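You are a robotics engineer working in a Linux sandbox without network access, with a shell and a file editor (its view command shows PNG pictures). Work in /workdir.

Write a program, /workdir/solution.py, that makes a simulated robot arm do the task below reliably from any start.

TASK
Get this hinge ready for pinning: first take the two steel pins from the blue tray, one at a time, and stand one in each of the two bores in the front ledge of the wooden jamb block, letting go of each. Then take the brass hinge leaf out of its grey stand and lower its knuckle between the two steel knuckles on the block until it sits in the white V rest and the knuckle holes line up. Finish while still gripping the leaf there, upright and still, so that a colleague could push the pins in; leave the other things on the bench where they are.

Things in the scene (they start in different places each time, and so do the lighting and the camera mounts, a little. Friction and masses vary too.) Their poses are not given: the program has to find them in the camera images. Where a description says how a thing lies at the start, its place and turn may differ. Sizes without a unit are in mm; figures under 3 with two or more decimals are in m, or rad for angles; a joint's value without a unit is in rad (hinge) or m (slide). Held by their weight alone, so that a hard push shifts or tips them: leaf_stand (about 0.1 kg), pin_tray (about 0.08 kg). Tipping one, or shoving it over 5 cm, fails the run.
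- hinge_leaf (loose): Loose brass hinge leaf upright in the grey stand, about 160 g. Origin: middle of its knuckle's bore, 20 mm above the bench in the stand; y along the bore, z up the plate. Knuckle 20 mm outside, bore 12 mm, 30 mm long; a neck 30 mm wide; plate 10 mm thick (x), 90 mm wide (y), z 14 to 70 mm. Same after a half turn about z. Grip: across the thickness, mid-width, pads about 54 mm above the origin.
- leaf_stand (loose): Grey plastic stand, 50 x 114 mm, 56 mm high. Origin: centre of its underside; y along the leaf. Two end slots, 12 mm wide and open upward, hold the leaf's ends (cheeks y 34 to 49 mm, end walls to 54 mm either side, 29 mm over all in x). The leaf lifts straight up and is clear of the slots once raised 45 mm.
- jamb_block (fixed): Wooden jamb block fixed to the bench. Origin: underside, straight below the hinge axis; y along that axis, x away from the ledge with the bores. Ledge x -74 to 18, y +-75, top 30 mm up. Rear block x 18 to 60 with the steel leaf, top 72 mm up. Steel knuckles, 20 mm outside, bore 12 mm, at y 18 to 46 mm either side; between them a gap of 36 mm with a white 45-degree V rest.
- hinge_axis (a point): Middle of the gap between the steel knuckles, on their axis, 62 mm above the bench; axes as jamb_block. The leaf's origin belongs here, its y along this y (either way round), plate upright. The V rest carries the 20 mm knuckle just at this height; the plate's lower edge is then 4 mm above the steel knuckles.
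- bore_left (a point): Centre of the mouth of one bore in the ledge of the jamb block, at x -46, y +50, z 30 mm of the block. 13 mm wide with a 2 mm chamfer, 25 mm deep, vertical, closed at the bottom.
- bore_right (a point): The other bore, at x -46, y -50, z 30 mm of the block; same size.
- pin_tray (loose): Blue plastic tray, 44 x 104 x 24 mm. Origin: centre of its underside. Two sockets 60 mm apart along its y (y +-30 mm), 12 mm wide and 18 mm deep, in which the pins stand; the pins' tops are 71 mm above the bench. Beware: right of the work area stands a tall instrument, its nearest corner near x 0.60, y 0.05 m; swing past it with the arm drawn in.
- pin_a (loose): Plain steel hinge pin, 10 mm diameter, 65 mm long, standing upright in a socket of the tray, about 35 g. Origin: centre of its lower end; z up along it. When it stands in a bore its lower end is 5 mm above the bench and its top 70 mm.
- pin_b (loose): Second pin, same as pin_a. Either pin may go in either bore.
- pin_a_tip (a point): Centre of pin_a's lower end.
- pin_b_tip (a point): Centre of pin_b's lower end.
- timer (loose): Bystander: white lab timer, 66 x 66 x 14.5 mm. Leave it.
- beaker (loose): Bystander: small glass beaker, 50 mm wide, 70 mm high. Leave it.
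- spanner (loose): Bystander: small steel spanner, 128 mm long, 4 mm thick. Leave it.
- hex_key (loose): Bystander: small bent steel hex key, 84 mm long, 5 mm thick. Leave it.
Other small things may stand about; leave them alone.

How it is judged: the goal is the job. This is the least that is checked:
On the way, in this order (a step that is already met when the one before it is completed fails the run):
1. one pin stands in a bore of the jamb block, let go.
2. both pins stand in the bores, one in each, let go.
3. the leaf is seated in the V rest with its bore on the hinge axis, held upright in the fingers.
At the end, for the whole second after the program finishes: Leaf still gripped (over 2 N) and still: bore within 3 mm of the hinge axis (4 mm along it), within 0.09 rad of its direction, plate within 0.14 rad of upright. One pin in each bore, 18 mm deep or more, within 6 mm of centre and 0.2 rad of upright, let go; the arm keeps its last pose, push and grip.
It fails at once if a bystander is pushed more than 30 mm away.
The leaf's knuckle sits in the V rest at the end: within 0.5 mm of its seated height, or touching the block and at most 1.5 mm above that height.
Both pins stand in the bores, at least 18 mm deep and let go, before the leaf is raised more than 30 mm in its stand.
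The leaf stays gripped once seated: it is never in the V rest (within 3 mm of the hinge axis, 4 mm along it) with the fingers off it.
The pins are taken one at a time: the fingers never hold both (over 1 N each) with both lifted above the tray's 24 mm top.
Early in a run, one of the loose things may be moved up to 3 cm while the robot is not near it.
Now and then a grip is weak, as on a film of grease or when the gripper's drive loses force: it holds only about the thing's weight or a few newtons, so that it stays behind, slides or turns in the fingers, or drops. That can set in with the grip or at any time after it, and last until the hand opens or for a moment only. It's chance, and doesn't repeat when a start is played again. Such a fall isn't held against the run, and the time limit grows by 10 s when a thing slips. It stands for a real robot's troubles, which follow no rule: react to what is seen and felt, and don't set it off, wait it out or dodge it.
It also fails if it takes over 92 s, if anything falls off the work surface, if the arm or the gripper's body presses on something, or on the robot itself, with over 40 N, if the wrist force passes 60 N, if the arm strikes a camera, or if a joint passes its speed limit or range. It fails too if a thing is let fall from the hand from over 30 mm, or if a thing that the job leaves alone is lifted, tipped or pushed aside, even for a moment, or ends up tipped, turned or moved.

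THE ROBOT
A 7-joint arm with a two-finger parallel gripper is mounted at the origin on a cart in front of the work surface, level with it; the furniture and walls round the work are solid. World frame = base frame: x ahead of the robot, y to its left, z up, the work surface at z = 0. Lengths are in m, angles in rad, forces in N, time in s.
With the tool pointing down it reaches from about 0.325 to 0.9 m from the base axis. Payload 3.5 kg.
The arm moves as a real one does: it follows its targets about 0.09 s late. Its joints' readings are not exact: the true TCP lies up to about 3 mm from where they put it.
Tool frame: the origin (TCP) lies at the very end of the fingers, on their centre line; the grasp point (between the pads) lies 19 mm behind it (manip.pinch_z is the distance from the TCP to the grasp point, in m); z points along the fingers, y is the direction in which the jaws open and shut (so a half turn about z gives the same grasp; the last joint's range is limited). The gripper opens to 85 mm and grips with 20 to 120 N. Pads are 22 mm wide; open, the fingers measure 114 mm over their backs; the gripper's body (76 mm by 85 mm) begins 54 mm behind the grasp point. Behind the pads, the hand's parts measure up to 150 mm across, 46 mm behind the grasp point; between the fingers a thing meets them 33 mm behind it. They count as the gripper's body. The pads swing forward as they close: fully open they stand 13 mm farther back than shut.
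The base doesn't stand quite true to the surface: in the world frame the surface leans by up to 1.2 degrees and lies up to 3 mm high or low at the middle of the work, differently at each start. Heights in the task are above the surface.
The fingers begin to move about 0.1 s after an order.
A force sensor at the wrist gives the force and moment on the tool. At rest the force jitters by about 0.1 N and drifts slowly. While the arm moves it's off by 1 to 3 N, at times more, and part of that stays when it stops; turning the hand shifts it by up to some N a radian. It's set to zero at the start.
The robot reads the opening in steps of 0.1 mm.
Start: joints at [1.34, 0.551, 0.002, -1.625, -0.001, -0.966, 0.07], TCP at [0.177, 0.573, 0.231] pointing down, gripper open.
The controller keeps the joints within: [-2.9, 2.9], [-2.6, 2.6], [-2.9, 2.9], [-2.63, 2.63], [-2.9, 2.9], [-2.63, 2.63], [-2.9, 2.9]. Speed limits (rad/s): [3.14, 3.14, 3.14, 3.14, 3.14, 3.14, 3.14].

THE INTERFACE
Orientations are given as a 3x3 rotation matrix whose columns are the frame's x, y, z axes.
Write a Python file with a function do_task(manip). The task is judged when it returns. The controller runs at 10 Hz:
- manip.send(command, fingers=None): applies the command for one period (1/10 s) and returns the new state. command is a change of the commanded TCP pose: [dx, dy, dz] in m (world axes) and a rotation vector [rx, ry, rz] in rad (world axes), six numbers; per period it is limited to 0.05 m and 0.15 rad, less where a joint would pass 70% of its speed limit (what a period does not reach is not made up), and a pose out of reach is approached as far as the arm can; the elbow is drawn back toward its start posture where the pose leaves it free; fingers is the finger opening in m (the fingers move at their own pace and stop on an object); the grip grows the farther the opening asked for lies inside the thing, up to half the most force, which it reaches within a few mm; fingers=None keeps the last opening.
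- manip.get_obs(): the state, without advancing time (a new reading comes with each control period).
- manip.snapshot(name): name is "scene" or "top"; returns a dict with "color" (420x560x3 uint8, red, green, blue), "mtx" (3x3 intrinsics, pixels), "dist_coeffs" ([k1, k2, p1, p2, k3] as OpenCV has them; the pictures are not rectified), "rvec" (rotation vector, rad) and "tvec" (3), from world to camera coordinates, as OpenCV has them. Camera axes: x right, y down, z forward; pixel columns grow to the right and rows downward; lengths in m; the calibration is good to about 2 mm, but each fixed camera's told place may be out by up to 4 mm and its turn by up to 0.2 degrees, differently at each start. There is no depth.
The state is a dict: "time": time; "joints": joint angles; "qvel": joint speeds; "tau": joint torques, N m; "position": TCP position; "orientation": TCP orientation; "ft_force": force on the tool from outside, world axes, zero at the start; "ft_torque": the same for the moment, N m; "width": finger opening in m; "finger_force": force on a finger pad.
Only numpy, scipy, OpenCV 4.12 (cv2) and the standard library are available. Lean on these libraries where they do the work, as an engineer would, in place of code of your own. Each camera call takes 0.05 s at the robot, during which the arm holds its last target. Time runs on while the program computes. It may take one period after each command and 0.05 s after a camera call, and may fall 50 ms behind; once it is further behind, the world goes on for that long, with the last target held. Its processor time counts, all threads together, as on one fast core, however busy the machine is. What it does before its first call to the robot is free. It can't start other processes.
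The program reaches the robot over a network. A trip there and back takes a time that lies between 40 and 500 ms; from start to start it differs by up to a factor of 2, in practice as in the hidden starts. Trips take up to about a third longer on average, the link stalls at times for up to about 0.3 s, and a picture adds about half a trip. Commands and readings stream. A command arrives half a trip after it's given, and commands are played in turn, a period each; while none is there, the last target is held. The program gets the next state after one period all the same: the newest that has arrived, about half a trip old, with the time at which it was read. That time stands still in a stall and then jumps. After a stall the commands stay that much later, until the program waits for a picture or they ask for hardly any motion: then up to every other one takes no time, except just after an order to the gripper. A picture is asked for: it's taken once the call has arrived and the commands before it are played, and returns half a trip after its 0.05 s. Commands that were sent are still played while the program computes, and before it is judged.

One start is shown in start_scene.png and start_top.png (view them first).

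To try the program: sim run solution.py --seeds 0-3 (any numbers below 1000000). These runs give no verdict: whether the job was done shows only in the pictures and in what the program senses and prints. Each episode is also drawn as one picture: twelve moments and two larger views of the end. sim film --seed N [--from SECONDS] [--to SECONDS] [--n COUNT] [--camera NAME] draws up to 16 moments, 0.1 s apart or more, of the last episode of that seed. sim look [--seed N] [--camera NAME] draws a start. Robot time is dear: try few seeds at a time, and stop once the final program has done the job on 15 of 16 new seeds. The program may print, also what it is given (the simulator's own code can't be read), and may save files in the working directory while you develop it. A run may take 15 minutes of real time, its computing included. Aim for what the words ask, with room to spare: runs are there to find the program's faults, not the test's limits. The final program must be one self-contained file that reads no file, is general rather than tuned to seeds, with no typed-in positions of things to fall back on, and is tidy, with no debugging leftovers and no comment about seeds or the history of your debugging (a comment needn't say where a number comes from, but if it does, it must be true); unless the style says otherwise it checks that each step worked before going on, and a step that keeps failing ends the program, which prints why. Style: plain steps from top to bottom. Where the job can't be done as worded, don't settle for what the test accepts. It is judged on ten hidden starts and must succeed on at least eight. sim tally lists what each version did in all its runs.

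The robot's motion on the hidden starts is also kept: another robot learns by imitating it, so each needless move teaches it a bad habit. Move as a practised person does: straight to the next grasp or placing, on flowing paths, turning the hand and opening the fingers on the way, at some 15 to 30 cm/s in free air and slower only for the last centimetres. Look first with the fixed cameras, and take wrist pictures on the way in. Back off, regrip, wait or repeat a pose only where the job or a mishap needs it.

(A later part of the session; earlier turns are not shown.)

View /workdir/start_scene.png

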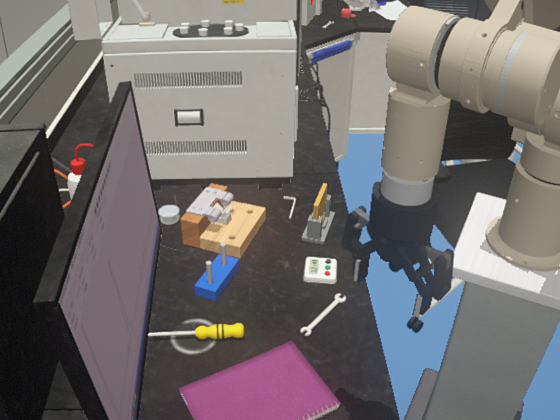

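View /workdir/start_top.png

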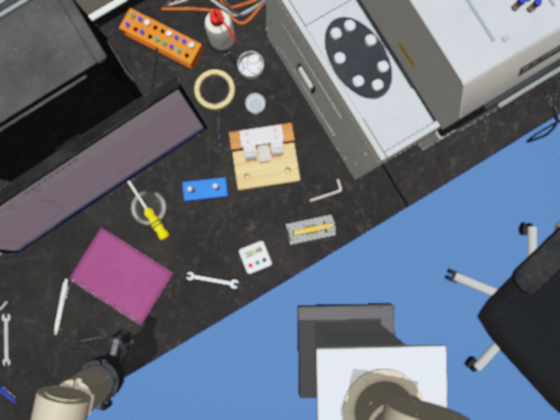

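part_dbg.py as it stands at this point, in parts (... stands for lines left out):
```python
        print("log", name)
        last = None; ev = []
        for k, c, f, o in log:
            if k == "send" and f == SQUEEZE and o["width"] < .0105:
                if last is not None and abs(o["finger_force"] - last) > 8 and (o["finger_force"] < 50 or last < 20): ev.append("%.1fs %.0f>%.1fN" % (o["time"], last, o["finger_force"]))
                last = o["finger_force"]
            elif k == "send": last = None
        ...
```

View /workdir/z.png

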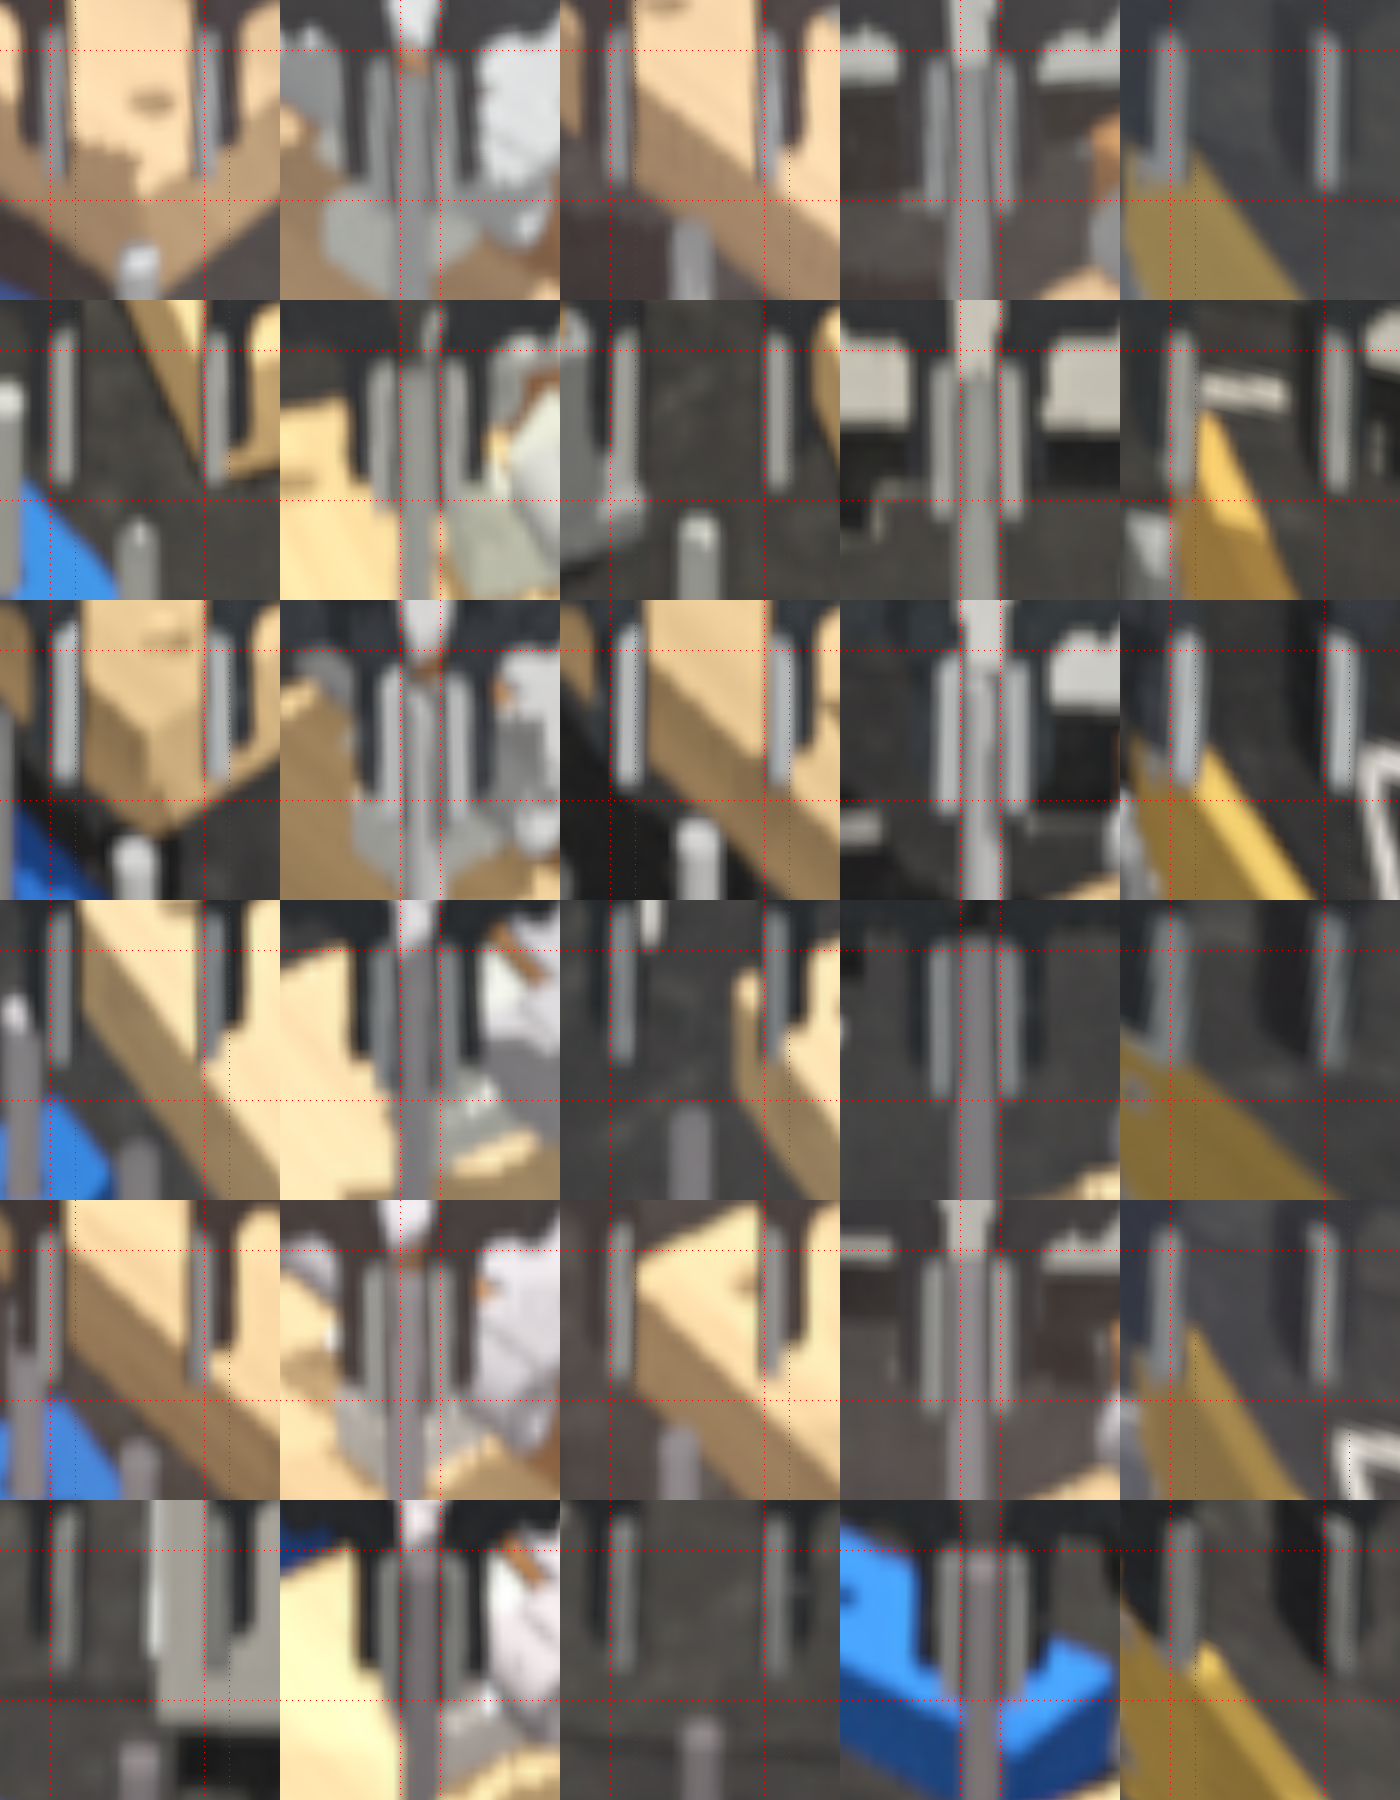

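```bash
cd /workdir; cat > src.py <<'E'
"""Stand two hinge pins in the bores of the jamb block, then seat the brass leaf in its V rest.

The things are found by fitting their known edges to both cameras' pictures. Above each grasp and
each placing, one more picture tells where the fingers, or the thing in them, really are.
The last millimetres are felt with the wrist force. The steps are at the end of the file.
"""
import cv2
import numpy as np
from scipy.spatial.transform import Rotation

MM = 0.001
UP = np.array([0.0, 0.0, 1.0])


class Stop(Exception):
    """The job cannot go on; the text says why."""


def turn(vector):
    return cv2.Rodrigues(np.asarray(vector, float))[0]


def rotvec(matrix):
    return Rotation.from_matrix(matrix).as_rotvec()


def unit(vectors):
    return vectors / (np.linalg.norm(vectors, axis=-1, keepdims=True) + 1e-12)


def grid(x=(0,), y=(0,), z=(0,)):
    return np.stack(np.meshgrid(x, y, z), -1).reshape(-1, 3).astype(float)


# ---------------------------------------------------------------- shapes

def box(x0, x1, y0, y1, z0, z1):
    """Two opposite corners in m, from limits in mm."""
    return np.array([[x0, y0, z0], [x1, y1, z1]]) * MM


def mirrored(x0, x1, y0, y1, z0, z1):
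    return [box(x0, x1, y0, y1, z0, z1), box(x0, x1, -y1, -y0, z0, z1)]


def box_edges(boxes, spacing):
    """Points along the boxes' edges, with the edge's direction and the two face normals at each."""
    rows = []
    axes = np.eye(3)
    for corners in boxes:
        for a in range(3):
            b, c = (a + 1) % 3, (a + 2) % 3
            count = max(1, int((corners[1, a] - corners[0, a]) / spacing))
            for i, j in ((0, 0), (0, 1), (1, 0), (1, 1)):
                for s in np.linspace(*corners[:, a], count + 2)[1:-1]:
                    point = s * axes[a] + corners[i, b] * axes[b] + corners[j, c] * axes[c]
                    rows.append([point, axes[a], (2 * i - 1) * axes[b], (2 * j - 1) * axes[c]])
    return np.array(rows).reshape(-1, 4, 3).transpose(1, 0, 2)


class Body:
    """A rigid thing with a pose (R, p) in its parent's frame. Its `boxes` give the edges that are
    matched in the pictures; its `fillers` only hide what lies behind them and stand in the way."""

    def __init__(self, parent=None, boxes=(), fillers=(), position=(0, 0, 0), spacing=5 * MM):
        self.parent = parent
        self.R, self.p = np.eye(3), np.array(position, float)
        self.solids = np.array([*boxes, *fillers]).reshape(-1, 2, 3)
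        self.edges = box_edges(boxes, spacing)

    def pose(self):
        """Orientation and position in the world."""
        if self.parent is None:
            return self.R, self.p
        R, p = self.parent.pose()
        return R @ self.R, R @ self.p + p

    def point(self, x=0.0, y=0.0, z=0.0):
        """World position of a point given in mm in this body's frame."""
        R, p = self.pose()
        return R @ np.array([x, y, z]) * MM + p

    def lineage(self):
        return [self] + (self.parent.lineage() if self.parent else [])

    def put(self, parent, R, p):
        """Give the body a new parent and this pose in the world."""
        parent_R, parent_p = parent.pose()
        self.parent, self.R, self.p = parent, parent_R.T @ R, parent_R.T @ (p - parent_p)

    def outline(self, eye, rim_only):
        """Points and directions of the edges that face `eye`, all in the body's frame."""
        points, along, first, second = self.edges
        facing = [((eye - points) * normal).sum(1) > 0 for normal in (first, second)]
        keep = facing[0] ^ facing[1] if rim_only else facing[0] | facing[1]
        return points[keep], along[keep]


class Pin(Body):
    RADIUS, LENGTH = 5 * MM, 65 * MM

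    def __init__(self, parent, position):
        super().__init__(parent, fillers=[box(-3.5, 3.5, -3.5, 3.5, 0, 65)], position=position)

    def outline(self, eye, rim_only):
        near = unit(eye * [1, 1, 0])
        side = np.cross(UP, near)
        end_on = unit(eye)[2] > 0.9
        angles = np.linspace(0, 2 * np.pi, 12, endpoint=False) if end_on else np.linspace(-0.7, 0.7, 5)
        radial = np.outer(np.cos(angles), near) + np.outer(np.sin(angles), side)
        points, along = [self.LENGTH * UP - self.RADIUS * radial], [np.cross(UP, radial)]
        if not end_on:
            heights = np.linspace(2 * MM, self.LENGTH - 2 * MM, 21)[:, None] * UP
            points += [self.RADIUS * radial, heights + self.RADIUS * side, heights - self.RADIUS * side]
            along += [np.cross(UP, radial), np.tile(UP, (2 * len(heights), 1))]
        return np.vstack(points), np.vstack(along)


# ---------------------------------------------------------------- cameras and model fitting

GAMMA = 2.2


class Camera(Body):
    """A fixed camera and its latest picture. Its pose starts as told and is refined by fitting."""

    def __init__(self, shot):
        super().__init__()
        self.R = turn(shot["rvec"]).T
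        self.p = -self.R @ np.ravel(shot["tvec"])
        self.mtx, self.dist = shot["mtx"], np.ravel(shot["dist_coeffs"])
        self.load(shot)

    def load(self, shot):
        """Keep the picture as linear light, in which blur does not shift the edges."""
        light = cv2.LUT(np.ascontiguousarray(shot["color"]), np.linspace(0, 1, 256, dtype=np.float32) ** GAMMA)
        self.image = cv2.GaussianBlur(light, (0, 0), 0.5)

    def project(self, points):
        local = (points - self.p) @ self.R
        x, y = local[..., 0] / local[..., 2], local[..., 1] / local[..., 2]
        k1, k2, p1, p2, k3 = self.dist
        r2 = x * x + y * y
        gain = 1 + r2 * (k1 + r2 * (k2 + r2 * k3))
        u = x * gain + 2 * p1 * x * y + p2 * (r2 + 2 * x * x)
        v = y * gain + 2 * p2 * x * y + p1 * (r2 + 2 * y * y)
        return np.stack([u, v], -1) * self.mtx.diagonal()[:2] + self.mtx[:2, 2]

    def light(self, pixels):
        return cv2.remap(self.image, pixels.astype(np.float32), None, cv2.INTER_LINEAR,
                         borderMode=cv2.BORDER_REPLICATE)

    def colours(self, pixels):
        return self.light(pixels) ** (1 / GAMMA)

    def sees(self, points, bodies):
        """Which of the world points none of the bodies hides."""
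        clear = np.ones(len(points), bool)
        for body in bodies:
            R, p = body.pose()
            start = ((points - p) @ R).T[:, None]
            ray = (unit(self.p - points) @ R).T[:, None] + 1e-9
            low = ((body.solids[:, 0] + 0.2 * MM).T[..., None] - start) / ray
            high = ((body.solids[:, 1] - 0.2 * MM).T[..., None] - start) / ray
            enter, leave = np.minimum(low, high).max(0), np.maximum(low, high).min(0)
            clear &= ~((leave > enter) & (leave > 0)).any(0)
        return clear

    def visible_edges(self, body, bodies, rim_only=False):
        """The body's edge points and directions, in its own frame, that this camera can see."""
        R, p = body.pose()
        points, along = body.outline(R.T @ (self.p - p), rim_only)
        world = points @ R.T + p
        broadside = np.abs((unit(self.p - world) * (along @ R.T)).sum(1)) < 0.93
        keep = broadside & self.sees(world, bodies)
        return points[keep], along[keep]

    def edge_frames(self, body, points, along):
        """World points, their pixels, pixels per metre of movement, and the edges' normals in the picture."""
        R, p = body.pose()
        world = points @ R.T + p
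        pixels = self.project(world)
        slopes = (self.project(world[:, None] + MM * np.eye(3)) - pixels[:, None]) / MM
        tangent = unit(np.einsum("nk,nkj->nj", along @ R.T, slopes))
        return world, pixels, slopes, tangent[:, ::-1] * [1, -1]

    def evidence(self, pixels, normal):
        """From 0 to 1: how clearly an edge runs through each pixel, across its normal."""
        return np.tanh(4 * np.linalg.norm(self.colours(pixels + normal) - self.colours(pixels - normal), axis=-1))

    def match(self, body, points, along, reach):
        """Look up to `reach` pixels to both sides of each model edge point for the picture's edge.
        Gives the world points, the distances (pixels), their gradients by the points, and weights."""
        world, pixels, slopes, normal = self.edge_frames(body, points, along)
        steps = np.arange(-reach - 1, reach + 1.1, 0.5)
        profile = self.light(pixels[:, None] + steps[:, None] * normal[:, None])
        contrast = np.linalg.norm(profile[:, 2:] - profile[:, :-2], axis=2)
        before, middle, after = contrast[:, :-2], contrast[:, 1:-1], contrast[:, 2:]
        steps = steps[2:-2]
        seen = profile ** (1 / GAMMA)
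        strength = np.linalg.norm(seen[:, 3:-1] - seen[:, 1:-3], axis=2)
        merit = np.sqrt(strength) * ((middle >= before) & (middle > after)) * np.exp(-(steps / reach) ** 2)
        best = np.arange(len(world)), merit.argmax(1)
        bend = np.minimum(before[best] - 2 * middle[best] + after[best], -1e-9)
        distance = steps[best[1]] + 0.25 * np.clip((before[best] - after[best]) / bend, -1, 1)
        weight = np.clip((strength[best] - 0.03) / 0.1, 0, 1) * (merit[best] > 0)
        return world, distance, np.einsum("nkj,nj->nk", slopes, normal), weight

    def support(self, body, bodies):
        """The share of the body's visible rim that shows in the picture; NaN if it is nearly all hidden."""
        points, along = self.visible_edges(body, bodies, rim_only=True)
        if len(points) < 12:
            return np.nan
        _, distance, _, weight = self.match(body, points, along, 1.5)
        return np.mean((np.abs(distance) < 0.8) & (weight > 0.15))


def spread(x=0.0, y=0.0, z=0.0, rx=0.0, ry=0.0, rz=0.0):
    """How far (mm, degrees; parent's axes) a pose may be from where it is believed to be."""
    return np.r_[np.array([x, y, z]) * MM, np.radians([rx, ry, rz])]


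def fit(cameras, targets, bodies, free, reaches=(3, 2, 1.5)):
    """Move the poses in `free` (body: spread) until the edges of `targets` lie on the pictures' edges."""
    column = {body: slice(6 * i, 6 * i + 6) for i, body in enumerate(free)}
    scale = np.concatenate(list(free.values()))
    moved = np.zeros(len(scale))
    views = [(camera, body, *camera.visible_edges(body, bodies)) for camera in cameras for body in targets]
    views = [view for view in views if len(view[2])]
    for reach in reaches if views else ():
        matches = []
        for camera, body, points, along in views:
            world, distance, gradient, weight = camera.match(body, points, along, reach)
            J = np.zeros((len(world), len(scale)))
            for link in body.lineage() + [camera]:
                if link in free:
                    axes = link.parent.pose()[0] if link.parent else np.eye(3)
                    moment = np.cross(world - link.pose()[1], gradient)
                    J[:, column[link]] = np.hstack([gradient @ axes, moment @ axes]) * (-1 if link is camera else 1)
            matches.append((J * scale, distance, weight))
        J, distance, weight = map(np.concatenate, zip(*matches))
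        step = np.zeros(len(scale))
        for tolerance in (0.7 * reach, 0.4 * reach, 0.25 * reach):
            robust = 2 * weight / (1 + ((distance - J @ step) / tolerance) ** 2)
            step = np.linalg.solve(J.T @ (J * robust[:, None]) + np.eye(len(scale)), J.T @ (robust * distance) - moved)
        moved += step
        for body in free:
            change = (step * scale)[column[body]]
            body.p, body.R = body.p + change[:3], turn(change[3:]) @ body.R


def search(camera, body, targets, bodies, shifts, turns):
    """Give `body` the shift and the turn (parent's axes) at which the edges of `targets` show best."""
    edges = [(target, *camera.visible_edges(target, bodies, rim_only=True)) for target in targets]
    world_shifts = shifts @ body.parent.pose()[0].T
    start, best = body.R, (0.0, body.R, body.p)
    for change in turns:
        body.R = turn(change) @ start
        score = np.zeros(len(shifts))
        for target, points, along in edges:
            if len(points):
                _, pixels, slopes, normal = camera.edge_frames(target, points[::2], along[::2])
                score += camera.evidence(pixels + np.tensordot(world_shifts, slopes, (1, 1)), normal).sum(1)
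        if score.max() > best[0]:
            best = (score.max(), body.R, body.p + shifts[score.argmax()])
    _, body.R, body.p = best


def follow_body(camera, body, targets, bodies, freedom, shifts, turns):
    """Update the pose of a body that has most likely stayed put, but may have been moved.
    The first of the targets tells how well that worked; gives its support."""
    start = body.R, body.p
    fit([camera], targets, bodies, {body: freedom})
    best = camera.support(targets[0], bodies), body.R, body.p
    if best[0] < 0.75:
        body.R, body.p = start
        search(camera, body, targets, bodies, shifts, turns)
        fit([camera], targets, bodies, {body: 2 * freedom})
        found = camera.support(targets[0], bodies)
        print("  search %.2f -> %.2f" % (best[0], found), (body.p - start[1]) / MM)  #DBG
        if found > best[0] + 0.1:
            best = found, body.R, body.p
    body.R, body.p = best[1:] if best[0] > 0.5 else start
    return best[0]


# ---------------------------------------------------------------- finding the things

WORK_AREA = (0.24, 0.80, -0.06, 0.60)
CELL = 4 * MM
DARK, GREY, STEEL = (0.22, 0.22, 0.22), (0.55, 0.55, 0.57), (0.83, 0.83, 0.85)
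PINE, OAK, BLUE, BRASS = (0.9, 0.77, 0.57), (0.77, 0.53, 0.3), (0.27, 0.53, 0.92), (0.9, 0.78, 0.38)

# How the things look from above: coloured rectangles (x0, x1, y0, y1 in mm), the lowest first.
BLOCK_SKETCH = [(PINE, -74, 18, -75, 75), (OAK, 18, 60, -75, 75), (STEEL, -10, 60, -48, 48)]
TRAY_SKETCH = [(BLUE, -22, 22, -52, 52)]
STAND_SKETCH = [(GREY, -25, 25, -57, 57), (BRASS, -6, 6, -45, 45)]


def tints(colours):
    """Brightness and two colour differences; the colours count for more, as the lighting changes them less."""
    return cv2.transform(colours, np.array([[0.2, 0.2, 0.2], [1, 0, -1], [-0.5, 1, -0.5]], np.float32))


def find_sketch(camera, sketch, height):
    """Yields the world (x, y) and yaw at which the sketch, lying at this height, is like the picture; best first."""
    x, y = np.meshgrid(np.arange(*WORK_AREA[:2], CELL), np.arange(*WORK_AREA[2:], CELL))
    plan = tints(camera.colours(camera.project(np.stack([x, y, np.full_like(x, height)], -1))))
    half = int(max(np.abs(part[1:]).max() for part in sketch) * MM / CELL) + 3
    cells = np.stack(np.meshgrid(*2 * [np.arange(-half, half + 1) * CELL / MM]), -1)
    yaws = np.radians(np.arange(-90, 90, 9))
    scores = []
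    for yaw in yaws:
        u, v = (cells @ turn(yaw * UP)[:2, :2]).transpose(2, 0, 1)
        template, mask = np.full((*u.shape, 3), DARK, np.float32), np.zeros(u.shape, bool)
        for colour, x0, x1, y0, y1 in sketch:
            outside = np.max([x0 - u, u - x1, y0 - v, v - y1], axis=0)
            template += np.clip(0.5 - outside * MM / CELL, 0, 1)[..., None] * (colour - template)
            mask |= outside < 10
        template = tints(template)
        template = (template - template[mask].mean(0)) * mask[..., None]
        scores.append(cv2.matchTemplate(plan, template / np.linalg.norm(template), cv2.TM_CCORR))
    scores = np.array(scores)
    for _ in range(6):
        k, row, column = np.unravel_index(scores.argmax(), scores.shape)
        yield (np.array([column, row]) + half) * CELL + WORK_AREA[::2], yaws[k]
        scores[:, max(row - 8, 0):row + 9, max(column - 8, 0):column + 9] = -np.inf


class Bench(Body):
    """The work surface with the things on it, found in one picture from each camera."""

    def __init__(self, top, scene):
        super().__init__(position=(np.mean(WORK_AREA[:2]), np.mean(WORK_AREA[2:]), 0))
        self.block = Body(self, [box(-74, 18, -75, 75, 0, 30), box(18, 60, -75, 75, 0, 66)],
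                          [box(18, 60, -51, 51, 66, 72), box(-16, 16, -14, 14, 30, 60),
                           *mirrored(-10, 18, 18, 46, 52, 72)])
        self.tray = Body(self, [box(-22, 22, -52, 52, 0, 24)])
        self.stand = Body(self, [box(-25, 25, -57, 57, 0, 6)], mirrored(-14.5, 14.5, 34, 54, 6, 56))
        self.leaf = Body(self.stand, [box(-5, 5, -45, 45, 14, 70)],
                         [box(-10, 10, -15, 15, -10, 10), box(-6, 6, -15, 15, 10, 15)],
                         position=(0, 0, 20 * MM), spacing=3 * MM)
        self.pins = [Pin(self.tray, (0, y * MM, 6 * MM)) for y in (30, -30)]
        self.things = [self.block, self.tray, self.stand, self.leaf, *self.pins]

        free = {body: spread(8, 8, rz=5) for body in (self.block, self.tray, self.stand)}
        for name, parts, sketch, height in (("jamb block", [self.block], BLOCK_SKETCH, 45),
                                            ("pin tray", [self.tray, *self.pins], TRAY_SKETCH, 24),
                                            ("leaf stand", [self.stand, self.leaf], STAND_SKETCH, 45)):
            body = parts[0]
            for centre, yaw in find_sketch(top, sketch, height * MM):
                body.put(self, turn(yaw * UP), np.r_[centre, 0])
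                fit([top], parts, parts, {body: free[body]}, (5, 4, 3, 2))
                if top.support(body, parts) > 0.55:
                    break
            else:
                raise Stop(f"the {name} is not to be seen in the top picture")

        free.update({camera: spread(2, 2, 2, 0.08, 0.08, 0.08) for camera in (top, scene)})
        free.update({pin: spread(0.4, 0.4, 0, 0.7, 0.7) for pin in self.pins})
        free.update({self: spread(z=2, rx=0.6, ry=0.6), self.leaf: spread(0.5, 2, 0.3, 0.3, 1, 0.5)})
        fit([top, scene], self.things, self.things, free, (5, 3, 2, 1.5, 1.5))


# ---------------------------------------------------------------- room for the hand

# The fixed furniture beside the work (the tall instrument, the monitor) as right-angled corners:
# the place, and the direction of one face; the other face runs a quarter turn to the left of it.
FURNITURE = [((0.563, 0.061), np.radians(-60)), ((0.693, 0.416), np.radians(31))]
ROOM = 8 * MM

# The hand as balls in the tool frame: x, y, z, radius.
HAND_BALLS = MM * np.array([[x, side * y, -back, radius] for side in (1, -1) for x, y, back, radius in (
    (0, 17, 12, 13), (0, 31, 48, 15), (0, 42, 70, 15), (6, 56, 90, 10), (-6, 56, 90, 10), (6, 56, 108, 10),
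    (-6, 56, 108, 10), (0, 6, 105, 39), (0, 0, 150, 39), (0, 0, 190, 39), (0, 0, 240, 35))])
WRIST_BACK, WRIST_RADIUS, WRIST_SIDE = 290 * MM, 38 * MM, 35 * MM


def clearance(positions, orientations):
    """For each TCP pose, the distance from the hand and wrist to the furniture."""
    wrist = positions - WRIST_BACK * orientations[:, :, 2]
    sideways = WRIST_SIDE * unit(np.cross(UP, wrist))
    centres = np.concatenate([positions[:, None] + HAND_BALLS[:, :3] @ orientations.transpose(0, 2, 1),
                              np.stack([wrist - sideways, wrist, wrist + sideways], 1)], 1)
    radii = np.r_[HAND_BALLS[:, 3], 3 * [WRIST_RADIUS]]
    gaps = []
    for corner, direction in FURNITURE:
        outside = (corner - centres[..., :2]) @ turn(direction * UP)[:2, :2]
        distance = np.linalg.norm(np.maximum(outside, 0), axis=-1) + np.minimum(outside.max(-1), 0)
        gaps.append((distance - radii).min(1))
    return np.min(gaps, 0)


def skyline(path, radius, bodies):
    """Height of the tallest of the bodies' parts within `radius` of the path, seen from above."""
    tallest = 0.0
    for body in bodies:
        R, p = body.pose()
        for solid in body.solids:
            top = (grid(*solid.T) @ R.T + p)[:, 2].max()
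            local = (np.c_[path[:, :2], np.full(len(path), top)] - p) @ R
            gaps = (local - np.clip(local, *solid)) @ R.T
            if np.linalg.norm(gaps[:, :2], axis=1).min() < radius:
                tallest = max(tallest, top)
    return tallest


# ---------------------------------------------------------------- the robot

PERIOD = 0.1
FREE_SPEED, LIFT_SPEED, TURN_SPEED = 0.26, 0.16, 1.2    # m/s, m/s, rad/s
ROUNDING = 0.55                                         # s over which a path's corners are rounded
OPEN, LET_GO, SQUEEZE = 30 * MM, 22 * MM, 3 * MM        # finger openings
THICKNESS = 10 * MM                                     # of a pin, and of the leaf
WEAK_GRIP, BUMP, TOUCH, PUSH = 6.0, 15.0, 2.5, 5.0      # N


class Robot:
    """Keeps the commanded TCP pose (p, R), and the hand as a body at the place where the camera sees it.
    Goals are given as the cameras see the world; `offset` leads from the arm's readings to that."""

    def __init__(self, manip):
        self.manip = manip
        self.offset = np.zeros(3)
        self.hand = Body()
        self.opening = None
        self.read(manip.get_obs())
        self.sync()

    def read(self, obs):
        self.obs = obs
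        self.hand.R, self.hand.p = obs["orientation"], obs["position"] + self.offset

    def sync(self):
        """At rest and free of contact, the commanded pose is the pose that is read."""
        self.p, self.R = self.obs["position"], self.obs["orientation"]

    def send(self, p, R):
        self.read(self.manip.send(np.r_[p - self.p, rotvec(R @ self.R.T)], self.opening))
        self.p, self.R = p, R

    def picture(self, camera, name):
        camera.load(self.manip.snapshot(name))
        self.read(self.manip.get_obs())

    def lost_hold(self):
        return self.opening == SQUEEZE and self.obs["width"] < SQUEEZE + MM and self.obs["finger_force"] < 1

    def weak_grip(self):
        return self.obs["finger_force"] < WEAK_GRIP

    def grip(self):
        """Shut the fingers until they stop."""
        self.opening = SQUEEZE
        for _ in range(15):
            before = self.obs["width"]
            self.send(self.p, self.R)
            width = self.obs["width"]
            if width > THICKNESS + MM and self.obs["finger_force"] < 1:
                self.sync()
            elif self.obs["finger_force"] > 20 or abs(width - before) < 0.3 * MM:
                break

    def release(self, opening):
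        self.opening = opening
        for _ in range(15):
            self.send(self.p, self.R)
            if self.obs["width"] > THICKNESS + 3 * MM:
                break

    def follow(self, points, speeds, R, shares=None, opening=None, give_up=None):
        """Move through the points with rounded corners, turning to R by the given share at each;
        the fingers get their new opening after the first point. Tells whether the hand got there."""
        points = np.vstack([self.p, np.array(points) - self.offset])
        shares = np.r_[0, np.ones(len(points) - 1) if shares is None else shares]
        start, swing = self.R, rotvec(R @ self.R.T)
        spans = np.maximum(np.linalg.norm(np.diff(points, axis=0), axis=1) / speeds,
                           np.diff(shares) * np.linalg.norm(swing) / TURN_SPEED)
        times = np.r_[0, np.cumsum(spans + 1e-6)]
        window = np.hanning(11) / np.hanning(11).sum()
        delays = np.linspace(0, ROUNDING, len(window))
        bump = np.linalg.norm(self.obs["ft_force"]) + BUMP
        for now in np.arange(1.5 * PERIOD, times[-1] + ROUNDING, PERIOD):
            *p, share = (np.interp(now - delays, times, column) @ window for column in (*points.T, shares))
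            if opening is not None and now > times[1]:
                self.opening = opening
            self.send(np.array(p), turn(share * swing) @ start)
            if np.linalg.norm(self.obs["ft_force"]) > bump:
                print("The hand bumped into something.")
                self.send(self.obs["position"], self.R)
                return False
            if give_up and give_up():
                return False
        return True

    def travel(self, goal, R, obstacles, lift=0.0, load=(0, 0), opening=None, give_up=None):
        """Lift, then go to the goal over the obstacles and, with the arm drawn in, past the furniture.
        `load` is how far a held thing may reach below the TCP and to its sides."""
        start = self.p + self.offset
        shares = np.linspace(0, 1, 16)
        path = start + shares[:, None] * (goal - start)
        orientations = Rotation.from_rotvec(shares[:, None] * rotvec(R @ self.R.T)).as_matrix() @ self.R
        gaps = clearance(path, orientations)
        if gaps[-1] < -ROOM:
            raise Stop("the furniture leaves no room for the hand")
        along = shares * np.linalg.norm((goal - start)[:2])
        wanted = np.minimum(25 * MM, np.minimum(gaps[0] + 0.3 * along, gaps[-1] + 0.3 * along[::-1]))
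        for _ in range(25):
            tight = clearance(path, orientations) < wanted - MM
            if not tight.any():
                break
            path[tight] -= 4 * MM * unit(path[tight] * [1, 1, 0])
        level = max(skyline(path, 40 * MM, obstacles), skyline(path, load[1], obstacles) + load[0]) + 15 * MM
        path[:, 2] = np.linspace(max(start[2] + lift, level), max(goal[2], level), len(path))
        speeds = np.r_[LIFT_SPEED, np.full(len(path) - 1, FREE_SPEED), LIFT_SPEED]
        return self.follow([*path, goal], speeds, R, np.r_[shares, 1], opening, give_up)

    def lower(self, goal, R, up, speeds):
        """Line up above the goal and feel the way down to it; `speeds` lists (height in mm, mm/s).
        In contact, give way to side forces and push lightly until nothing yields any more.
        Gives the height above the goal at which the hand came to rest."""
        goal = goal - self.offset
        rest = self.obs["ft_force"]
        target = (self.p - goal) @ up
        astray, swing = self.p - goal - target * up, rotvec(self.R @ R.T)
        yielded = np.zeros(3)
        speed, touched_at, pressing, calm, waited = 0.0, np.inf, 0, 0, 0
        for count in range(80):
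            force = self.obs["ft_force"] - rest
            pressure = force @ up
            side = force - pressure * up
            height = (self.obs["position"] - goal) @ up
            print("    low h %.1f cmd %.1f" % (height / MM, target / MM), force, yielded / MM, "%.1f %.2f" % (self.obs["finger_force"], self.obs["width"] / MM))  #DBG
            allowed = np.interp(target / MM, *np.transpose(speeds)) * MM
            if pressure > TOUCH:
                if not pressing:
                    target = max(target, height - MM)
                else:
                    target += np.clip((pressure - PUSH) * 0.04 * MM, -MM, MM)
                pressing += 1
                touched_at = height
                calm = calm + 1 if pressure < 2 * PUSH and np.linalg.norm(side) < 2 else 0
            else:
                speed = min(speed + 0.035, allowed if height < touched_at - 2 * MM else 0.005)
                # The command never runs far ahead of the reading, which bounds the force in a late contact.
                target -= np.clip(target - height + max(5 * MM, 0.3 * allowed), 0, speed * PERIOD)
                calm = 0
            target = max(target, 0)
            waited += target == 0
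            if calm > 1 or pressing > 14 or waited > 2 or self.lost_hold():
                break
            if target < 25 * MM:
                yielded += unit(side) * min(max(np.linalg.norm(side) - (0.7 if pressing else 2), 0) * 0.12, 0.7) * MM
            left = (1 + np.cos(np.pi * min((count + 1) / 4, 1))) / 2
            self.send(goal + target * up + left * astray + yielded, turn(left * swing) @ R)
        return height

    def outline(self):
        """The hand as a body that hides things."""
        half = self.obs["width"] / 2 / MM
        return Body(self.hand, fillers=[*mirrored(-12, 12, half + 0.5, half + 15, -47, -1),
                                        *mirrored(-20, 20, half + 0.5, 66, -115, -44),
                                        box(-39, 39, -43, 43, -400, -58)])

    def find_fingers(self, camera):
        """Correct the offset by where the camera sees the light sides of the pads, between dark parts."""
        half = self.obs["width"] / 2 / MM
        x = [11 * np.sign(self.hand.R[:, 0] @ (camera.p - self.hand.p))]
        along, across = np.linspace(-39, -8, 12), (3, 4, 5, 6)

        def both_pads(outward, z):
            return grid(x, np.outer((1, -1), half + np.array(outward)).ravel(), z) * MM @ self.hand.R.T + self.hand.p

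        light = np.vstack([both_pads((2.7, 6), along), both_pads(across, (-40, -39))])
        dark = np.vstack([both_pads((-0.2, 9), along), both_pads(across, (-44, -45))])
        sight = unit(self.hand.p - camera.p)
        level = unit(np.cross(sight, UP))
        span = np.arange(-10, 10.1, 0.5) * MM
        shifts = grid(span, span[::2]) @ np.array([level, np.cross(level, sight), sight])
        light, dark = (camera.colours(camera.project(points + shifts[:, None])).mean(-1) for points in (light, dark))
        score = np.minimum(light, 0.5).mean(1) - np.minimum(dark, 0.5).mean(1) - light.std(1)
        print("  fingers %.2f" % score.max(), grid(span, span[::2])[score.argmax()] / MM, self.offset / MM)  #DBG
        if score.max() > 0.03:
            self.offset = self.offset + shifts[score.argmax()]
            self.read(self.obs)


# ---------------------------------------------------------------- the job

TRIES = 5
PIN_GRIP, LEAF_GRIP = 55 * MM, 54 * MM      # grasp point above the thing's origin
PIN_DEPTH = 25 * MM
GRASP_HOVER, PIN_HOVER, LEAF_HOVER = 48 * MM, 32 * MM, 44 * MM

# Speeds on the way down, as (mm above the goal, mm/s): slow where a first contact can come.
PIN_SPEEDS = [(3, 22), (7, 45), (16, 45), (19, 20), (27, 20), (32, 50), (42, 100)]
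LEAF_SPEEDS = [(7, 10), (11, 30), (17, 40), (21, 20), (28, 20), (33, 50), (42, 90)]
BACK_SPEEDS = [(0, 20)]


def hand_frame(jaw, up, lean=0.0):
    """Tool orientation pointing down, the jaws along `jaw`, leaning about the jaws' line."""
    y = unit(jaw - up * (jaw @ up))
    return turn(lean * y) @ np.column_stack([np.cross(y, -up), y, -up])


class Job:
    def __init__(self, manip):
        top, scene = manip.snapshot("top"), manip.snapshot("scene")
        self.top, self.scene = Camera(top), Camera(scene)
        self.bench = Bench(self.top, self.scene)
        self.robot = Robot(manip)
        self.up = self.bench.R[:, 2]
        self.pinch = manip.pinch_z

    # ------------------------------------------------------------ looking

    def obstacles(self):
        return [thing for thing in self.bench.things if thing.parent is not self.robot.hand]

    def occluders(self):
        return [*self.bench.things, self.robot.outline()]

    def look(self):
        """Take a picture, and follow the tray and the stand in it while they hold something."""
        bench = self.bench
        self.robot.picture(self.scene, "scene")
        pins = [pin for pin in bench.pins if pin.parent is bench.tray]
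        span = np.arange(-36, 37, 2) * MM
        for holder, parts, needed in ((bench.tray, [bench.tray, *pins], pins),
                                      (bench.stand, [bench.leaf, bench.stand], bench.leaf.parent is bench.stand)):
            if needed:
                before = holder.p  #DBG
                found = \
                follow_body(self.scene, holder, parts, self.occluders(), spread(2, 2, rz=2),
                            grid(span, span), grid(z=np.radians(np.arange(-18, 19, 6))))
                print("  track %.2f" % found, (holder.p - before)[:2] / MM)  #DBG

    def is_missing(self, thing):
        """Whether the latest picture shows that a thing does not stand where it should."""
        bodies = self.occluders()
        kept = thing.R, thing.p
        fit([self.scene], [thing], bodies, {thing: spread(1, 1, 0, 3, 3)})
        found = self.scene.support(thing, bodies)
        print("  there %.2f" % found, np.degrees(rotvec(thing.R @ kept[0].T)))  #DBG
        thing.R, thing.p = kept
        return found < 0.4

    def find_held_pin(self, pin):
        """Measure the pin in the fingers: first sideways, then how far it has slid along itself."""
        bodies = self.occluders()
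        fit([self.scene], [pin], bodies, {pin: spread(y=1.5)}, (2, 1.5))
        R, p = pin.pose()
        near = unit((R.T @ (self.scene.p - p)) * [1, 1, 0])
        side = np.cross(UP, near)
        heights = np.arange(26, -32, -1.0)
        axis = heights[:, None] * MM * UP

        def evidence(offset, direction):
            _, pixels, _, normal = self.scene.edge_frames(pin, axis + offset, np.tile(direction, (len(axis), 1)))
            return self.scene.evidence(pixels[None], normal)[0]

        flanks = np.minimum(evidence(Pin.RADIUS * side, UP), evidence(-Pin.RADIUS * side, UP))
        score = np.cumsum(np.minimum(flanks, 0.6) - 0.25) + 4 * evidence(Pin.RADIUS * near, side) - 0.02 * np.abs(heights)
        tip = heights[score.argmax()]
        if abs(tip) > 2:
            pin.p = pin.p + pin.R @ axis[score.argmax()]
        fit([self.scene], [pin], bodies, {pin: spread(0.3, 1, 1)}, (1.5, 1.5))
        print("  held pin %.2f tip %.0f" % (self.scene.support(pin, bodies), tip), pin.p / MM, "%.1f %.2f" % (self.robot.obs["finger_force"], self.robot.obs["width"] / MM))  #DBG

    def find_held_leaf(self, leaf):
        """Measure the leaf in the fingers, where it may have slid or turned."""
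        before = leaf.R, leaf.p  #DBG
        found = \
        follow_body(self.scene, leaf, [leaf], self.occluders(), spread(1.5, 2, 1.5, 0.2, 1, 0.2),
                    grid(x=np.arange(-36, 37, 2), z=np.arange(-20, 33, 2)) * MM,
                    grid(y=np.radians(np.arange(-35, 36, 5))))
        print("  held leaf %.2f" % found, (leaf.p - before[1]) / MM, np.degrees(rotvec(leaf.R @ before[0].T)), "%.1f %.2f" % (self.robot.obs["finger_force"], self.robot.obs["width"] / MM))  #DBG

    # ------------------------------------------------------------ choosing grasps

    def pin_grasp(self, pin, mouth):
        """TCP pose for taking a pin, leaning only if the furniture is in the way. The jaws lie
        across the scene camera's line of sight, so that it sees the pin between them."""
        tip = pin.point()
        jaw = np.cross((tip + mouth) / 2 - self.scene.p, UP)
        jaw *= np.sign(jaw[0])
        leans = np.radians(sorted(range(-25, 26, 5), key=abs))
        frames = np.array([hand_frame(jaw, self.up, lean) for lean in leans])
        reach = PIN_GRIP * self.up + self.pinch * frames[:, :, 2]
        room = np.minimum(clearance(tip + reach, frames), clearance(mouth + reach, frames))
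        best = np.minimum(room, ROOM).argmax()
        return tip + reach[best], frames[best]

    def leaf_grasp(self):
        """TCP pose for taking the leaf: mid-width and upright where there is room for the hand,
        else as little aside and leaning as gives room, both at the stand and at the block."""
        R, origin = self.bench.leaf.pose()
        seat_R, seat = self.seat()
        jaw = np.array([np.sign(R[0, 0]), 0, 0])
        options = sorted(grid(range(-30, 31, 6), range(-24, 25, 4))[:, :2], key=np.linalg.norm)
        frames = np.array([hand_frame(jaw, UP, np.radians(lean)) for _, lean in options])
        reach = np.array([[0, aside * MM, LEAF_GRIP + 0.2 * abs(aside) * MM] for aside, _ in options])
        reach += self.pinch * frames[:, :, 2]
        room = np.minimum(clearance(origin + reach @ R.T, R @ frames),
                          clearance(seat + reach @ seat_R.T, seat_R @ frames))
        best = np.minimum(room, ROOM).argmax()
        print("  leaf grasp", options[best], "%.0f" % (room[best] / MM))  #DBG
        return origin + R @ reach[best], R @ frames[best]

    def seat(self):
        """The leaf's pose in the V rest, that way round which is nearer to how it stands now."""
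        R = self.bench.block.pose()[0]
        if R[:, 0] @ self.bench.leaf.pose()[0][:, 0] < 0:
            R = R @ turn(np.pi * UP)
        return R, self.bench.block.point(z=62)

    # ------------------------------------------------------------ handling

    def reach_for(self, thing, name, grasp):
        """Come in above the thing, look, and put the open fingers round it."""
        robot = self.robot
        for _ in range(TRIES):
            p, R = grasp()
            before = thing.point()
            robot.travel(p + GRASP_HOVER * self.up, R, self.obstacles(), opening=OPEN)
            self.look()
            if not robot.offset.any():
                robot.sync()
            robot.find_fingers(self.scene)
            dbg(self, self.bench.things, "take")  #DBG
            if self.is_missing(thing):
                raise Stop(f"the {name} is not in its place")
            if any(self.is_missing(pin) for pin in self.bench.pins if pin.parent is self.bench.block):
                raise Stop("a pin that was let go does not stand in its bore")
            shift = thing.point() - before
            p = p + shift
            if np.linalg.norm(shift) < 5 * MM and robot.follow(
                    [p + 40 * MM * self.up, p + 8 * MM * self.up, p], [0.08, 0.14, 0.08], R):
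                return
        raise Stop(f"the fingers do not get round the {name}")

    def carry(self, thing, name, axis, goal, lift, load):
        """Grip the thing between the open fingers and bring it to the goal. If the grip turns out
        weak as the thing comes up, set it back and grip again. Tells whether it arrived.
        `axis` is the thing's axis that the pads keep square to the jaws (2) or along them (0)."""
        robot = self.robot
        home = thing.parent, *thing.pose()
        for _ in range(TRIES):
            robot.grip()
            print("  grip %.1f %.1f" % (robot.obs["width"] / MM, robot.obs["finger_force"]), robot.obs["ft_force"])  #DBG
            if robot.lost_hold():
                return False
            start, start_R = robot.p + robot.offset, robot.R
            thing.put(robot.hand, *home[1:])
            direction = thing.R[:, axis]
            settled = direction * ([1, 0, 1] if axis == 2 else [0, 1, 0])
            thing.R, thing.p = turn(np.cross(direction, unit(settled))) @ thing.R, thing.p * [1, 0, 1]

            def slipping():
                return robot.weak_grip() and np.linalg.norm(robot.p + robot.offset - start) < 16 * MM

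            if not slipping() and robot.travel(*self.pose_for(thing, *goal()), self.obstacles(), lift, load,
                                               give_up=lambda: robot.lost_hold() or slipping()):
                return True
            if not slipping():
                if not robot.lost_hold():
                    raise Stop(f"something is in the way of the {name}")
                print(f"The {name} slipped out of the fingers.")
                thing.put(*home)
                return False
            print(f"Weak grip on the {name}; gripping again.")
            robot.lower(start, start_R, self.up, BACK_SPEEDS)
            robot.release(LET_GO)
            robot.follow([start], [0.05], start_R)
        raise Stop(f"the grip on the {name} stays weak")

    def pose_for(self, held, R, p):
        """The TCP pose that brings the held thing to the world pose (R, p)."""
        hand_R = R @ held.R.T
        return p - hand_R @ held.p, hand_R

    def upright(self, pin):
        """The held pin's orientation, turned the least way to stand square to the bench."""
        R = self.robot.R @ pin.R
        return Rotation.align_vectors([self.up], [R[:, 2]])[0].as_matrix() @ R

    def insert_pin(self, pin, mouth):
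        """From above the bore, look at the pin and lower it in. If it lands on the ledge, try again a little
        nearer to or farther from the camera, which judges that direction least well."""
        robot, up = self.robot, self.up
        away = unit((mouth - self.scene.p) * [1, 1, 0])
        for shift in (0, 4, -4, 8, -8):
            self.look()
            if robot.lost_hold():
                return False
            self.find_held_pin(pin)
            dbg(self, self.bench.things, "pin")  #DBG
            p, R = self.pose_for(pin, self.upright(pin), mouth + shift * MM * away)
            short = robot.lower(p - (PIN_DEPTH - 1.5 * MM) * up, R, up, PIN_SPEEDS)
            print("  short %.1f" % (short / MM))  #DBG
            if short < 8 * MM or robot.lost_hold():
                return not robot.lost_hold()
            print("The pin did not go in; trying again.")
            robot.follow([p + 15 * MM * up], [0.1], R)
        raise Stop("a pin does not go into its bore")

    def seat_leaf(self):
        """From above the gap, look at the leaf, lower it into the V rest and check it there.
        If it lands on a steel knuckle, try again a little along the hinge axis."""
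        robot, up, leaf = self.robot, self.up, self.bench.leaf
        seat_R, seat = self.seat()
        for shift in (0, 0, 3, -3, 6, -6):
            self.look()
            if robot.lost_hold():
                raise Stop("the leaf has dropped")
            self.find_held_leaf(leaf)
            dbg(self, self.bench.things, "leaf")  #DBG
            p, R = self.pose_for(leaf, seat_R, seat + shift * MM * seat_R[:, 1])
            if np.linalg.norm(rotvec(R @ robot.R.T)) > 0.06:
                print("The leaf has turned in the fingers; righting it.")
                robot.travel(p + LEAF_HOVER * up, R, [])
                continue
            short = robot.lower(p - 5 * MM * up, R, up, LEAF_SPEEDS) - 5 * MM
            print("  short %.1f" % (short / MM), robot.obs["ft_force"])  #DBG
            if short < 5 * MM:
                self.look()
                self.find_held_leaf(leaf)
                dbg(self, self.bench.things, "end")  #DBG
                R, origin = leaf.pose()
                print("  seated", (origin - seat) @ seat_R / MM, np.degrees(rotvec(seat_R.T @ R)), robot.obs["ft_force"])  #DBG
                if robot.lost_hold():
                    raise Stop("the leaf has dropped")
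                if (origin - seat) @ up < 3 * MM and np.linalg.norm(rotvec(seat_R.T @ R)) < 0.07:
                    return
            print("The leaf is not seated; trying again.")
            robot.follow([robot.p + robot.offset + (LEAF_HOVER - 10 * MM - short) * up], [0.1], robot.R)
        raise Stop("the leaf does not go into the V rest")

    # ------------------------------------------------------------ the steps

    def place_pin(self, pin, mouth):
        for _ in range(TRIES):
            self.reach_for(pin, "pin", lambda: self.pin_grasp(pin, mouth))
            if not self.carry(pin, "pin", 2, lambda: (self.upright(pin), mouth + PIN_HOVER * self.up),
                              45 * MM, (52 * MM, 20 * MM)):
                continue
            if not self.insert_pin(pin, mouth):
                raise Stop("the pin has dropped")
            self.robot.release(LET_GO)
            pin.put(self.bench.block, self.bench.R, mouth - PIN_DEPTH * self.up)
            return
        raise Stop("a pin keeps slipping out of the fingers")

    def place_leaf(self):
        leaf = self.bench.leaf
        for _ in range(TRIES):
            self.reach_for(leaf, "leaf", self.leaf_grasp)
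            seat_R, seat = self.seat()
            if self.carry(leaf, "leaf", 0, lambda: (seat_R, seat + LEAF_HOVER * self.up), 85 * MM, (55 * MM, 60 * MM)):
                self.seat_leaf()
                return
        raise Stop("the leaf keeps slipping out of the fingers")


def do_task(manip):
    try:
        job = Job(manip)
        block, (left_pin, right_pin) = job.bench.block, job.bench.pins
        job.place_pin(left_pin, block.point(-46, 50, 30))
        job.place_pin(right_pin, block.point(-46, -50, 30))
        job.place_leaf()
        print("Both pins stand in their bores, and the leaf is held in the V rest.")
    except Stop as reason:
        print("Stopped:", reason)
E
cat > r.sh <<'E'
cat src.py part_dbg.py > dev.py; sim run dev.py --seeds $1 > last.txt; cat last.txt >> all.txt; grep -vE "low h|drawn|printed:$2" last.txt | sed 's/peaks (.*limit)//' | cut -c1-170
E
sed -i 's/and o\["width"\] < .0105:/and o["width"] < .0105 and (last is not None or o["finger_force"] > 30 or o["width"] < .0099):/; s/and (o\["finger_force"\] < 50 or last < 20)/and (o["finger_force"] < 50 or last < 14)/' part_dbg.py
sh r.sh 3,4,6,7
```

```text
seed 3: ran (23.39 s, 0.31 s of it while the program computed)
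  : {'wrist_N': 11.22, 'joint_speed': 0.29}
      track 0.96 [0.1 0.2]
      track 0.91 [-0.1 -0.3]
      fingers 0.13 [1.5 4.  0. ] [0. 0. 0.]
    take t=2.6
      there 0.97 [-0.3 -0.3  0. ]
      grip 7.9 58.7 [-1.3  0.2  3.7]
      track 1.00 [-0.3 -0.2]
      track 0.92 [-0.  -0.2]
      held pin 0.88 tip 0 [ 0.5 -0.4 38.2] 58.4 7.93
    pin t=5.2
      short -0.4
      track 1.00 [ 0.1 -0. ]
      track 0.92 [0.1 0.8]
      fingers 0.15 [-0.5  0.   0. ] [-0.1 -2.8  3.2]
    take t=8.4
      there 1.00 [-0.2 -0.4 -0. ]
      there 0.94 [-0.1  0.4 -0. ]
      grip 8.0 58.5 [-0.8 -0.1  0.6]
      track 0.91 [-0.1 -0.7]
      held pin 0.98 tip -1 [ 0.  -0.1 35.9] 18.0 9.27
    pin t=11.0
      short -0.2
      leaf grasp [-12.   8.] 9
      track 0.96 [-0.1  0.7]
      fingers 0.12 [ 1.5 -1.   0. ] [ 0.4 -2.6  3.2]
    take t=14.9
      there 0.96 [ 0.1 -0.6  0. ]
      there 0.94 [-0.1  0.4 -0. ]
      there 0.97 [ 0.7  0.2 -0. ]
      grip 9.1 59.7 [ 0.7  0.  -1.2]
      search 0.74 -> 0.79 [-3.3  0.9  1.7]
      held leaf 0.74 [-0.6 -1.1  0.1] [-0.1 -0.5 -0.1] 59.8 9.06
    leaf t=18.8
      short 0.6 [-0.9 -0.1  5.4]
      held leaf 0.91 [-0.   1.8 -0.6] [-0.  -0.2 -0.1] 60.6 9.06
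    end t=22.0
      seated [-0.7 -0.5  1.2] [-0.1 -0.2  0. ] [-0.  -0.1  3.6]
    Both pins stand in their bores, and the leaf is held in the V rest.
    log logs/1758
    GRIPEVENTS ['9.7s 13>58.5N', '9.9s 59>24.2N']
seed 4: ran (24.82 s, 0.33 s of it while the program computed)
  : {'wrist_N': 19.3, 'joint_speed': 0.29}
      track 0.97 [-0.  -0.2]
      track 0.95 [ 0.2 -1.7]
      fingers 0.12 [3. 0. 0.] [0. 0. 0.]
    take t=2.7
      there 1.00 [ 0.2 -0.3  0. ]
      grip 7.9 58.6 [ 0.6 -0.2  3.4]
    Weak grip on the pin; gripping again.
      grip 7.9 58.4 [ 0.7 -0.7 -0.1]
      track 1.00 [-0.3  0.1]
      track 0.95 [-0.  -0.2]
      held pin 0.87 tip -1 [ 0.5  0.1 37.1] 58.4 7.93
    pin t=8.2
      short 1.4
      track 1.00 [0.  0.1]
      track 0.91 [ 0.1 -0.5]
      fingers 0.10 [-0.5  0.   0. ] [-2.7 -1.4  0. ]
    take t=11.4
      there 1.00 [ 0.2 -0.4 -0. ]
      there 0.90 [-0.  -0.1  0. ]
      grip 8.0 58.6 [ 0.9 -0.1  3.1]
      track 0.95 [-0.4  1.3]
      held pin 0.95 tip -1 [ 0.  -1.  35.6] 58.4 8.03
    pin t=14.2
      short 0.2
      leaf grasp [0. 0.] 69
      track 0.98 [-0.1 -0.5]
      fingers 0.16 [ 1. -1.  0.] [-2.2 -1.1  0. ]
    take t=17.8
      there 0.98 [-0.6 -0.3  0. ]
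      there 0.94 [0.  0.1 0. ]
      there 1.00 [ 0.1  0.7 -0. ]
      grip 9.2 61.3 [ 0.2 -0.   7.1]
      held leaf 0.75 [0.  0.8 0. ] [-0.  -0.8 -0.1] 59.7 9.17
    leaf t=21.0
      short 0.2 [ 0.9 -0.4  2.5]
      held leaf 0.91 [0.1 0.7 0.1] [-0.  -0.3 -0. ] 60.2 9.17
    end t=23.4
      seated [-0.  -0.1  0.2] [-0.3 -0.1  0.1] [ 2.1 -0.4  0.7]
    Both pins stand in their bores, and the leaf is held in the V rest.
    log logs/1761
    GRIPEVENTS ['4.2s 59>0.9N']
seed 6: ran (25.01 s, 0.33 s of it while the program computed)
  : {'wrist_N': 9.18, 'joint_speed': 0.35}
      track 1.00 [ 0.  -0.1]
      track 0.97 [ 0.1 -0.2]
      fingers 0.18 [-1.5  2.   0. ] [0. 0. 0.]
    take t=3.2
      there 0.86 [1.4 0.5 0. ]
      grip 8.0 58.6 [-1.7  0.   3.2]
      track 1.00 [-1.6 -0.4]
      track 0.97 [-0.3  0.3]
      held pin 0.77 tip 0 [ 0.9 -0.6 35.6] 58.5 8.03
    pin t=6.4
      short 0.4
      track 1.00 [-0.1  0.2]
      track 0.97 [ 0.3 -0.3]
      fingers 0.17 [ 0. -1.  0.] [ 1.8 -0.5  1.7]
    take t=10.5
      there 1.00 [-0.1 -0.   0. ]
      there 1.00 [0.  0.3 0. ]
      grip 8.3 47.0 [-0.7  0.2  3.2]
      track 0.98 [-0.1  0.1]
      held pin 0.74 tip -5 [ 0.1 -0.3 41.5] 58.4 8.03
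    pin t=13.6
      short 2.6
      leaf grasp [0. 0.] 82
      track 0.95 [ 0.2 -0.3]
      fingers 0.15 [0.5 2.  0. ] [ 1.6 -0.   0.8]
    take t=17.5
      there 0.98 [-0.  -0.5  0. ]
      there 1.00 [-0.   0.2  0. ]
      there nan [0. 0. 0.]
      grip 9.3 61.0 [-0.9  0.3  0.3]
      held leaf 0.95 [-0.2 -1.   0.8] [-0.1 -0.9 -0.1] 60.7 9.27
    leaf t=20.6
      short -1.3 [-1.2 -1.4  5.6]
      held leaf 0.82 [-0.3  2.3 -1.2] [-0.   0.3 -0. ] 62.2 9.27
    end t=23.6
      seated [ 0.1  0.4 -0.1] [ 0.3 -0.1  0. ] [-1.7 -1.6  9.1]
    Both pins stand in their bores, and the leaf is held in the V rest.
    log logs/1760
    GRIPEVENTS []
seed 7: ran (22.24 s, 0.33 s of it while the program computed)
  : {'wrist_N': 14.55, 'joint_speed': 0.32}
      track 0.98 [-0. -0.]
      track nan [0. 0.]
      fingers 0.15 [0.5 0.  0. ] [0. 0. 0.]
    take t=2.3
      there 1.00 [-0.2 -0.1 -0. ]
      grip 7.9 58.6 [-1.3  0.4  3.9]
      track 1.00 [-0.4 -0.1]
      track 0.92 [ 0.1 -0.3]
      held pin 0.76 tip -4 [ 0.  -1.4 43.2] 58.5 7.93
    pin t=5.1
      short 0.2
      track 1.00 [ 0.1 -0.1]
      track 1.00 [-0.4  0.1]
      fingers 0.10 [0. 0. 0.] [-0.4 -0.2  0. ]
    take t=8.6
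      there 0.94 [-0.5 -0.1 -0. ]
      there 1.00 [ 0.4 -0.2 -0. ]
      grip 8.0 58.4 [-0.5  0.5 -0.3]
      track 1.00 [ 1.1 -1. ]
      held pin 0.78 tip -2 [ 0.3 -1.  35.4] 58.4 8.03
    pin t=11.4
      short 0.3
      leaf grasp [0. 0.] 12
      track 1.00 [-0.9  1. ]
      fingers 0.11 [ 1.5 -1.   0. ] [-0.4 -0.2  0. ]
    take t=15.3
      there 1.00 [-0.2  0.1  0. ]
      there 1.00 [ 0.5 -0.3 -0. ]
      there 0.94 [ 0.3 -0.3 -0. ]
      grip 9.2 61.7 [-1.1  0.4  5.1]
      held leaf 0.77 [-0.2  1.3 -0.4] [-0.  -0.6 -0.1] 60.5 9.17
    leaf t=18.5
      short 0.4 [-1. -0.  4.]
      held leaf 0.91 [0.6 0.3 0.8] [-0.   0.3 -0. ] 61.0 9.17
    end t=20.8
      seated [-0.2  0.4 -0.3] [ 0.2 -0.1  0. ] [0.5 0.1 1.9]
    Both pins stand in their bores, and the leaf is held in the V rest.
    log logs/1763
    GRIPEVENTS []
4 run
```

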